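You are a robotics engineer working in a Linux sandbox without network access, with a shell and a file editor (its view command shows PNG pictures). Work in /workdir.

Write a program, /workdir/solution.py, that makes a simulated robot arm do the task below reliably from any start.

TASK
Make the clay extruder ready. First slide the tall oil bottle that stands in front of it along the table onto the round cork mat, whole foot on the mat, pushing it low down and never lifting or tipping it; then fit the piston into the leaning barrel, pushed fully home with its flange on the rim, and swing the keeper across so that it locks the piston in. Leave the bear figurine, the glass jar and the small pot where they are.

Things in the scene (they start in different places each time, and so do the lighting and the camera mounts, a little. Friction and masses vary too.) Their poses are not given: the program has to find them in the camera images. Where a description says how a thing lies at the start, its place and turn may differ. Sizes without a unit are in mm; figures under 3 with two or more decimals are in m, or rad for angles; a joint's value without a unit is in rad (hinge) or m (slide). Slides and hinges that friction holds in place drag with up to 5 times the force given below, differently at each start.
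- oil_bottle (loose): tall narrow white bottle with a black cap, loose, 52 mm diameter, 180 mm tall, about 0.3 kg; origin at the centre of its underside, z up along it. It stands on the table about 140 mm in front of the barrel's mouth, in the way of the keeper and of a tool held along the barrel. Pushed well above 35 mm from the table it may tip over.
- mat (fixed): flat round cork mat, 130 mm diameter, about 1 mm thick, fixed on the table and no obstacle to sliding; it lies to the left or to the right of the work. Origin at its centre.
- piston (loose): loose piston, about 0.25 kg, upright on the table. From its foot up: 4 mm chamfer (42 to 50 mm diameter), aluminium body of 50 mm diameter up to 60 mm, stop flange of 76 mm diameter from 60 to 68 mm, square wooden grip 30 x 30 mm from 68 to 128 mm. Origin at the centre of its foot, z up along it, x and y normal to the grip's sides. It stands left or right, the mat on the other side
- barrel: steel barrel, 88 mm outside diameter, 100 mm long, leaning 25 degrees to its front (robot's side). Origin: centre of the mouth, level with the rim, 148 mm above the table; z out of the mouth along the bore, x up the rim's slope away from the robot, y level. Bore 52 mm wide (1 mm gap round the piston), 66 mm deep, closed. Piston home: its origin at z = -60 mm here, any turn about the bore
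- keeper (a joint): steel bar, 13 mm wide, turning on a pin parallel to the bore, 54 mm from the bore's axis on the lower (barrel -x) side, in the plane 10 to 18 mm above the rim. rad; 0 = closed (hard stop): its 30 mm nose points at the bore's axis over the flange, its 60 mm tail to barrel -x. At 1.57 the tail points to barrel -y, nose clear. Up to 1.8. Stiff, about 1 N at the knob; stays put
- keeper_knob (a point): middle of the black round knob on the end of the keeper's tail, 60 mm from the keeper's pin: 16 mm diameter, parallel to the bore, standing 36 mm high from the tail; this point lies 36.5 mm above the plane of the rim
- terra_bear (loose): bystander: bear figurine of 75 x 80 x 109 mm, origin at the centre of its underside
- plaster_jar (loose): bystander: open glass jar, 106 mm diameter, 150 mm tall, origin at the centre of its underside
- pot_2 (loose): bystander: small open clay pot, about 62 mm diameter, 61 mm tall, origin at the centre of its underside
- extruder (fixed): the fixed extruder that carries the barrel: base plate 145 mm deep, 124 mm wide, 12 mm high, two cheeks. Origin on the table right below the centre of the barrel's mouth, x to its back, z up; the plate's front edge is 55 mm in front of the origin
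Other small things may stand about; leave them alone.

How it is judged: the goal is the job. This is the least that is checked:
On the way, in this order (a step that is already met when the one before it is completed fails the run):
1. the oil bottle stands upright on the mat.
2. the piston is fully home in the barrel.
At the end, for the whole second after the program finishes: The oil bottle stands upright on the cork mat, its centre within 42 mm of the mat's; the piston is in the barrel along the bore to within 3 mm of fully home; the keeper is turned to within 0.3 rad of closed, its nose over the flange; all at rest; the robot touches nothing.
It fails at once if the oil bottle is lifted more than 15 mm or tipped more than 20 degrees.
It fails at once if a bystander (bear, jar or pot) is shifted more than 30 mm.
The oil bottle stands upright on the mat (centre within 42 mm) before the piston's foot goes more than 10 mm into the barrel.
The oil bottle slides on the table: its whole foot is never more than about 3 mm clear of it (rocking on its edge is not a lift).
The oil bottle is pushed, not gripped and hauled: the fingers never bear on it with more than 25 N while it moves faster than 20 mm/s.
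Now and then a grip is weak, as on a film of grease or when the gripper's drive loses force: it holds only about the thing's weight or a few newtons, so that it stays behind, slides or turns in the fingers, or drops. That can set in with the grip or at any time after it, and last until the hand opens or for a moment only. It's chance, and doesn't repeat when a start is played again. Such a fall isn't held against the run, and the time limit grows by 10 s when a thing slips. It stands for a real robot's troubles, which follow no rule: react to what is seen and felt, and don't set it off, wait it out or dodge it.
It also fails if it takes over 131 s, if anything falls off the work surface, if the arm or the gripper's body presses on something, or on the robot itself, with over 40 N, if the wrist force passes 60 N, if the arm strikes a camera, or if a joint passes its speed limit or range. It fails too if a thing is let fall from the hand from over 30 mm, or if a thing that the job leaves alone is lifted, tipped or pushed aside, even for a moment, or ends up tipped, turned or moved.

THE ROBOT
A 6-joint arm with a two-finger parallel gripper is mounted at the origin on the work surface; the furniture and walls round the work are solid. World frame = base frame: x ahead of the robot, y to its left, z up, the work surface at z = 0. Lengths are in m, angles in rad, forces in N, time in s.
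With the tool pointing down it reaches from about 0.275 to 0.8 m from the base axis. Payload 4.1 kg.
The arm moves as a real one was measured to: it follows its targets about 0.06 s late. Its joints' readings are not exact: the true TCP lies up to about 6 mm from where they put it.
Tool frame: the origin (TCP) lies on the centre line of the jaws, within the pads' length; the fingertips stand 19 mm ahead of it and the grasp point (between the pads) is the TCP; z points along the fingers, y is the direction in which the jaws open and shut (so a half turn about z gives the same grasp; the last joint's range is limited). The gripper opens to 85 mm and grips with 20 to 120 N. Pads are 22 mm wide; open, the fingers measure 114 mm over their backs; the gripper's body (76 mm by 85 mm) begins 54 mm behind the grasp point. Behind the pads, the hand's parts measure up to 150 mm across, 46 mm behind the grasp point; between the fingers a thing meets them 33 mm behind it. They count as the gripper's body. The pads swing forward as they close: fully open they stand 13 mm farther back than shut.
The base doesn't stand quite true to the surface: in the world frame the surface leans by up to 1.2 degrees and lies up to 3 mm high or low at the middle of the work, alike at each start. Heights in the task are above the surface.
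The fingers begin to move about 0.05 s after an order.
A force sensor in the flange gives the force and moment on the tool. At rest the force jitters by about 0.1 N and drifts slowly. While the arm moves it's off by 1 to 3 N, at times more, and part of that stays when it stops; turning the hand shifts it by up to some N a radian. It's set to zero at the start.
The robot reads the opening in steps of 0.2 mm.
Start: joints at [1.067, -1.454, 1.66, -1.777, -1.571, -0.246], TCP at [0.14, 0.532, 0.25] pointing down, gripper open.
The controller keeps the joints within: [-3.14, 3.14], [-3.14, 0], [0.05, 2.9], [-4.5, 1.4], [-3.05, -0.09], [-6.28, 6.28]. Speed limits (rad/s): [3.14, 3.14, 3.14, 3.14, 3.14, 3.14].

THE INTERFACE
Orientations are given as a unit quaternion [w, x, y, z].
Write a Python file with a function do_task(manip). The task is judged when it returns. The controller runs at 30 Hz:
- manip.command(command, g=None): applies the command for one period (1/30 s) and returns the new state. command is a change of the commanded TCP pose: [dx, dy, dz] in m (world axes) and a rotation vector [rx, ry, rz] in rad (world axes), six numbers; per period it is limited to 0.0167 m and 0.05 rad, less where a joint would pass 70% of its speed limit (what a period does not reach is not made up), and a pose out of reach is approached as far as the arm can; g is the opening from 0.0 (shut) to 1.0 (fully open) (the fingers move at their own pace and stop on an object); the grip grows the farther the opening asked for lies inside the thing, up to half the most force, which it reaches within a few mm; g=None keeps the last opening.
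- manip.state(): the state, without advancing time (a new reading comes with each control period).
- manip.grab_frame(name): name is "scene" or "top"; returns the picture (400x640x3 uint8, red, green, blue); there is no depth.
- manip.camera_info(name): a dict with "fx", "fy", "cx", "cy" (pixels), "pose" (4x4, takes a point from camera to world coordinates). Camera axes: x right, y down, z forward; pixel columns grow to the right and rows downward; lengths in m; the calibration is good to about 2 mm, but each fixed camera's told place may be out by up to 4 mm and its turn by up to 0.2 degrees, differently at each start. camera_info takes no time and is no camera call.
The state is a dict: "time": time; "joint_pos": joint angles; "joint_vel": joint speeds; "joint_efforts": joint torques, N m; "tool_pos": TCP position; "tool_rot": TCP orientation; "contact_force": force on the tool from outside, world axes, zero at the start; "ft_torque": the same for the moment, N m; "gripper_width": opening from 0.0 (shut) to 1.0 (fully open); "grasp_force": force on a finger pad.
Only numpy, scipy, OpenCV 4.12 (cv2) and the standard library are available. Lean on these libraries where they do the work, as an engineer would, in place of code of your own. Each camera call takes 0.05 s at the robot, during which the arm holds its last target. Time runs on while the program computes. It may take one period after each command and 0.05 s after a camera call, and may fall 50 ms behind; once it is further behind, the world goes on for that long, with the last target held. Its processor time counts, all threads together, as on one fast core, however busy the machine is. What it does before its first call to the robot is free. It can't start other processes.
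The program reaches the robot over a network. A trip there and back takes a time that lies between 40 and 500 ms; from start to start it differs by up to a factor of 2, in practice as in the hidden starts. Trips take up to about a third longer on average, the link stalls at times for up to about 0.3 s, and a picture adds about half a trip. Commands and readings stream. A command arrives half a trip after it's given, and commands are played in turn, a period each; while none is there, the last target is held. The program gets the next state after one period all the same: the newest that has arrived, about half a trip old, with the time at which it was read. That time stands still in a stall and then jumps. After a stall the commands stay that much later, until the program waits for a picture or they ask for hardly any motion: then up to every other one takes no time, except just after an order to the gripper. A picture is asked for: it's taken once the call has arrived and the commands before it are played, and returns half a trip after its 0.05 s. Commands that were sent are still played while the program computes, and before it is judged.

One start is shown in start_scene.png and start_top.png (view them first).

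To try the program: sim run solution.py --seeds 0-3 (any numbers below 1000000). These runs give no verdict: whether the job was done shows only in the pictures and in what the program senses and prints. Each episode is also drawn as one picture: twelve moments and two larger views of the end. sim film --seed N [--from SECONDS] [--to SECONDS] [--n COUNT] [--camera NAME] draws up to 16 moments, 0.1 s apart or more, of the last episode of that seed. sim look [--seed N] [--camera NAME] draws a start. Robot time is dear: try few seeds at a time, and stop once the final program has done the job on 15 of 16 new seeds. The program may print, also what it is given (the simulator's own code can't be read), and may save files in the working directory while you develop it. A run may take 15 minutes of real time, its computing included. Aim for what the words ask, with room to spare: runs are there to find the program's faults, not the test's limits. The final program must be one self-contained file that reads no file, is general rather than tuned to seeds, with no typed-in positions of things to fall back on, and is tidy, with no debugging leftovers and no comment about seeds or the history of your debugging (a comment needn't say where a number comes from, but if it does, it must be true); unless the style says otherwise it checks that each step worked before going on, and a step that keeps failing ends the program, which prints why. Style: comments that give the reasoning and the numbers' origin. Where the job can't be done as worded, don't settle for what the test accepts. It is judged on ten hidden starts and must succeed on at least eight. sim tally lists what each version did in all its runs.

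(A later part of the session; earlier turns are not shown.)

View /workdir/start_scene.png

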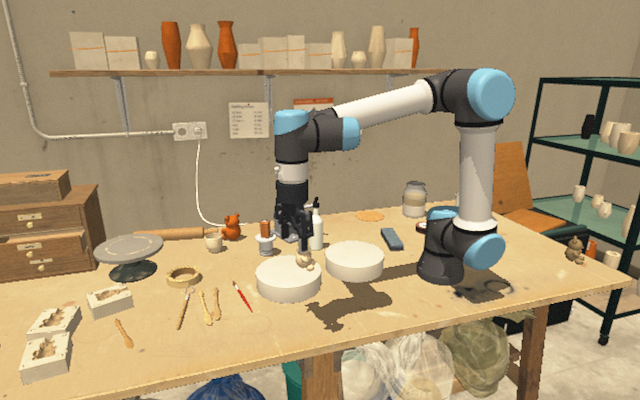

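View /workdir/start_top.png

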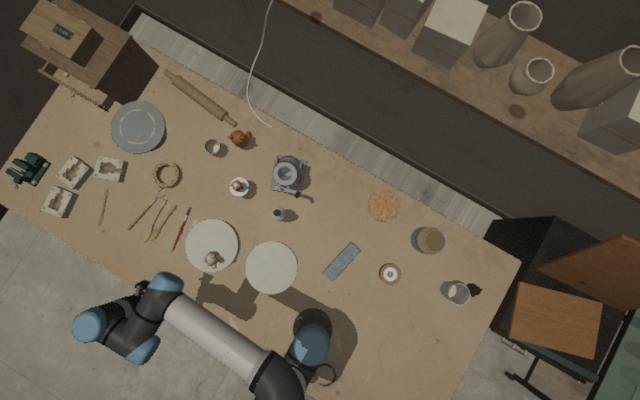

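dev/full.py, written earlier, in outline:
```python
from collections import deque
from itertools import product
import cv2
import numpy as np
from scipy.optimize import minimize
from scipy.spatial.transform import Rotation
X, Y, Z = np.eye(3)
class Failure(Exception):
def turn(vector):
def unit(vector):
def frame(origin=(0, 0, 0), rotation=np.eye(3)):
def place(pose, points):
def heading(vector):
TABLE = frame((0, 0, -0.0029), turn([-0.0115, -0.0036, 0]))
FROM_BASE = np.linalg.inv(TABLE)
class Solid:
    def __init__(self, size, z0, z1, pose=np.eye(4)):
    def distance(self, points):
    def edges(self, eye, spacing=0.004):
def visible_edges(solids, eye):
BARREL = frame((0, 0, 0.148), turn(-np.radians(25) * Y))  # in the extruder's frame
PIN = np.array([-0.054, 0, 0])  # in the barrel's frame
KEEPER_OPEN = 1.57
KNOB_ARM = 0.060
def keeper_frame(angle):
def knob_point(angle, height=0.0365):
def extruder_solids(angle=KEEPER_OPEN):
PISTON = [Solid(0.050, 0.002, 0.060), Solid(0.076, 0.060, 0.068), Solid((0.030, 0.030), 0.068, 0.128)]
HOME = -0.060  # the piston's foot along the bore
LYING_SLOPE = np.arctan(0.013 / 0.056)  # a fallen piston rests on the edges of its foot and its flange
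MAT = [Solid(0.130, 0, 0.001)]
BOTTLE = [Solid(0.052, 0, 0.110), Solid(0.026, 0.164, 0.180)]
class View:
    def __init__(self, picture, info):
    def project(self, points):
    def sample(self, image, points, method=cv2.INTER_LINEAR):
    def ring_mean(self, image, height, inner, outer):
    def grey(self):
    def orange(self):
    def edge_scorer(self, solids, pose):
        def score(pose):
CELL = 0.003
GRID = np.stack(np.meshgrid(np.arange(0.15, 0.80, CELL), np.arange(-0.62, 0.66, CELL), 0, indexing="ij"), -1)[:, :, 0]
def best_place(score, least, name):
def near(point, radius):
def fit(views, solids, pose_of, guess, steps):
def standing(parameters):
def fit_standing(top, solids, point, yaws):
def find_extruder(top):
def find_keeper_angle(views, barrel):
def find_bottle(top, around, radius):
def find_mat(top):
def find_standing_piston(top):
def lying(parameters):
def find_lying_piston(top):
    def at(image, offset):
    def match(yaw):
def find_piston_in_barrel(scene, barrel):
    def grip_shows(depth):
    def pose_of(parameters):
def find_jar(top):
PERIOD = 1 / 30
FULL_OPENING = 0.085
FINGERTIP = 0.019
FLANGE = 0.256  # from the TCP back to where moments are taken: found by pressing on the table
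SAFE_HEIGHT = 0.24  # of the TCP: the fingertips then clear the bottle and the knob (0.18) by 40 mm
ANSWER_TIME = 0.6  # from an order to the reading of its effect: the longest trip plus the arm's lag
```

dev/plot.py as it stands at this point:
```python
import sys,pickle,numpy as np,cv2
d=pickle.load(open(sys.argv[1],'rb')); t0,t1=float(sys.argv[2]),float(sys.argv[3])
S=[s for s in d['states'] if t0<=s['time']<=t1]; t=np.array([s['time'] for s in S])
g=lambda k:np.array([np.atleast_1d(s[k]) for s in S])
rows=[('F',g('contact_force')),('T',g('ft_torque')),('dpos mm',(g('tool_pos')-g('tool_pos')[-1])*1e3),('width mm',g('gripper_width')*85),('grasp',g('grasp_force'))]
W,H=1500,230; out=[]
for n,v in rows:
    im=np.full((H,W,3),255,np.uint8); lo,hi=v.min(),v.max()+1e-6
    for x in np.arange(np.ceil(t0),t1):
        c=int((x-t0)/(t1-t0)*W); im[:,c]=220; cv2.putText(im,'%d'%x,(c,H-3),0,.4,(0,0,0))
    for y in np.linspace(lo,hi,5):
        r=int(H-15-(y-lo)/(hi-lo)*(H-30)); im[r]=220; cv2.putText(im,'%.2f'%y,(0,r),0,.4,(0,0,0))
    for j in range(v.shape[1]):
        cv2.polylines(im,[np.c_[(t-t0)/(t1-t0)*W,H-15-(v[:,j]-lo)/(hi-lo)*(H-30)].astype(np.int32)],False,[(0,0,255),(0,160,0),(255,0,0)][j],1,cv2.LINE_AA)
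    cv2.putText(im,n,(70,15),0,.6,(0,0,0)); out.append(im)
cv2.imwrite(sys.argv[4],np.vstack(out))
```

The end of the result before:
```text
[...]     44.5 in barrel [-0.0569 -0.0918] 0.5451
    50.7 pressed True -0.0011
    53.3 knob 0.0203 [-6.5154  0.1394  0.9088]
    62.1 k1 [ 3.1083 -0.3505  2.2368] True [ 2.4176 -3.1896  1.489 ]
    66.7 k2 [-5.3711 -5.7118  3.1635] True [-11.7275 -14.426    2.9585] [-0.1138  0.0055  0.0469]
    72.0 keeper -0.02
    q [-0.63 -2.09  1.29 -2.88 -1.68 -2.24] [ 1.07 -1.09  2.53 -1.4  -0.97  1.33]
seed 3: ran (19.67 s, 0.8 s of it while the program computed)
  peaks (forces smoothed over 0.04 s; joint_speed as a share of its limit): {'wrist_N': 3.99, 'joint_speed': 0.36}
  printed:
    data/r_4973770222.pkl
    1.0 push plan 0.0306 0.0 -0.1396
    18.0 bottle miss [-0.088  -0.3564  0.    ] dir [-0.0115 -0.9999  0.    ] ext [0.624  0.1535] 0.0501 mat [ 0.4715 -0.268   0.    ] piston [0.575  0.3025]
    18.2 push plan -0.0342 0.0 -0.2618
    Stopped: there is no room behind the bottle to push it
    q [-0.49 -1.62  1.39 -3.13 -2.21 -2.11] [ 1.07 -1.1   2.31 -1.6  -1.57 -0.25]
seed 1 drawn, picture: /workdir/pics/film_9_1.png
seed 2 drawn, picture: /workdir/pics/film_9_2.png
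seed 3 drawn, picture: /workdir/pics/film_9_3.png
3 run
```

```bash
cd /workdir; cat > dev/show.py <<'E'
import sys,pickle; sys.path.insert(0,'dev')
from full import *
def load(f):
    d=pickle.load(open(f,'rb')); d['views']=[View(p[1],i) for p,i in zip(d['pics'],d['infos'])]; return d
def crop(view,pic,solids,pose,h=.07,r=30,k=6,draw=True):
    c=np.round(view.project(place(pose,[0,0,h]))).astype(int)
    im=cv2.resize(cv2.getRectSubPix(pic,(2*r+1,2*r+1),(float(c[0]),float(c[1])))[...,::-1],None,fx=k,fy=k,interpolation=cv2.INTER_CUBIC)
    if draw:
        P,_=visible_edges(solids,place(np.linalg.inv(pose),view.eye))
        for u in (view.project(place(pose,P))-c+r+.5)*k-.5: cv2.circle(im,tuple(np.round(u).astype(int)),1,(0,255,0),-1)
    return im
if __name__=='__main__':
  rows=[]
  for f in sys.argv[1:]:
    d=load(f); t=[]
    for tm,a,k,n in d['log']:
        if 'pose' in k: t.append(crop(d['views'][n-1],d['pics'][n-1][1],PISTON,k['pose'],.05,r=30,k=6))
        if a[0]=='in barrel':
            B=[l for l in d['log'] if 'pose' in l[2]][-1][2]['pose']; t.append(crop(d['views'][n-1],d['pics'][n-1][1],PISTON,B,0,draw=False))
    t=(t+[np.zeros((366,366,3),np.uint8)]*5)[:5]; rows.append(np.hstack(t))
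  cv2.imwrite('/tmp/a.png',np.vstack(rows))
E
python3 dev/show.py data/r_4973180783.pkl; python3 dev/plot.py data/r_4973180783.pkl 50 68 /tmp/c.png; python3 -c "
import pickle,cv2,numpy as np
cv2.imwrite('/tmp/b.png',np.hstack([pickle.load(open(f,'rb'))['pics'][1][1][...,::-1] for f in ('data/r_4973180252.pkl','data/r_4973770222.pkl')]))"
```

View /tmp/a.png

View /tmp/b.png

View /tmp/c.png

View /workdir/pics/film_9_2.png

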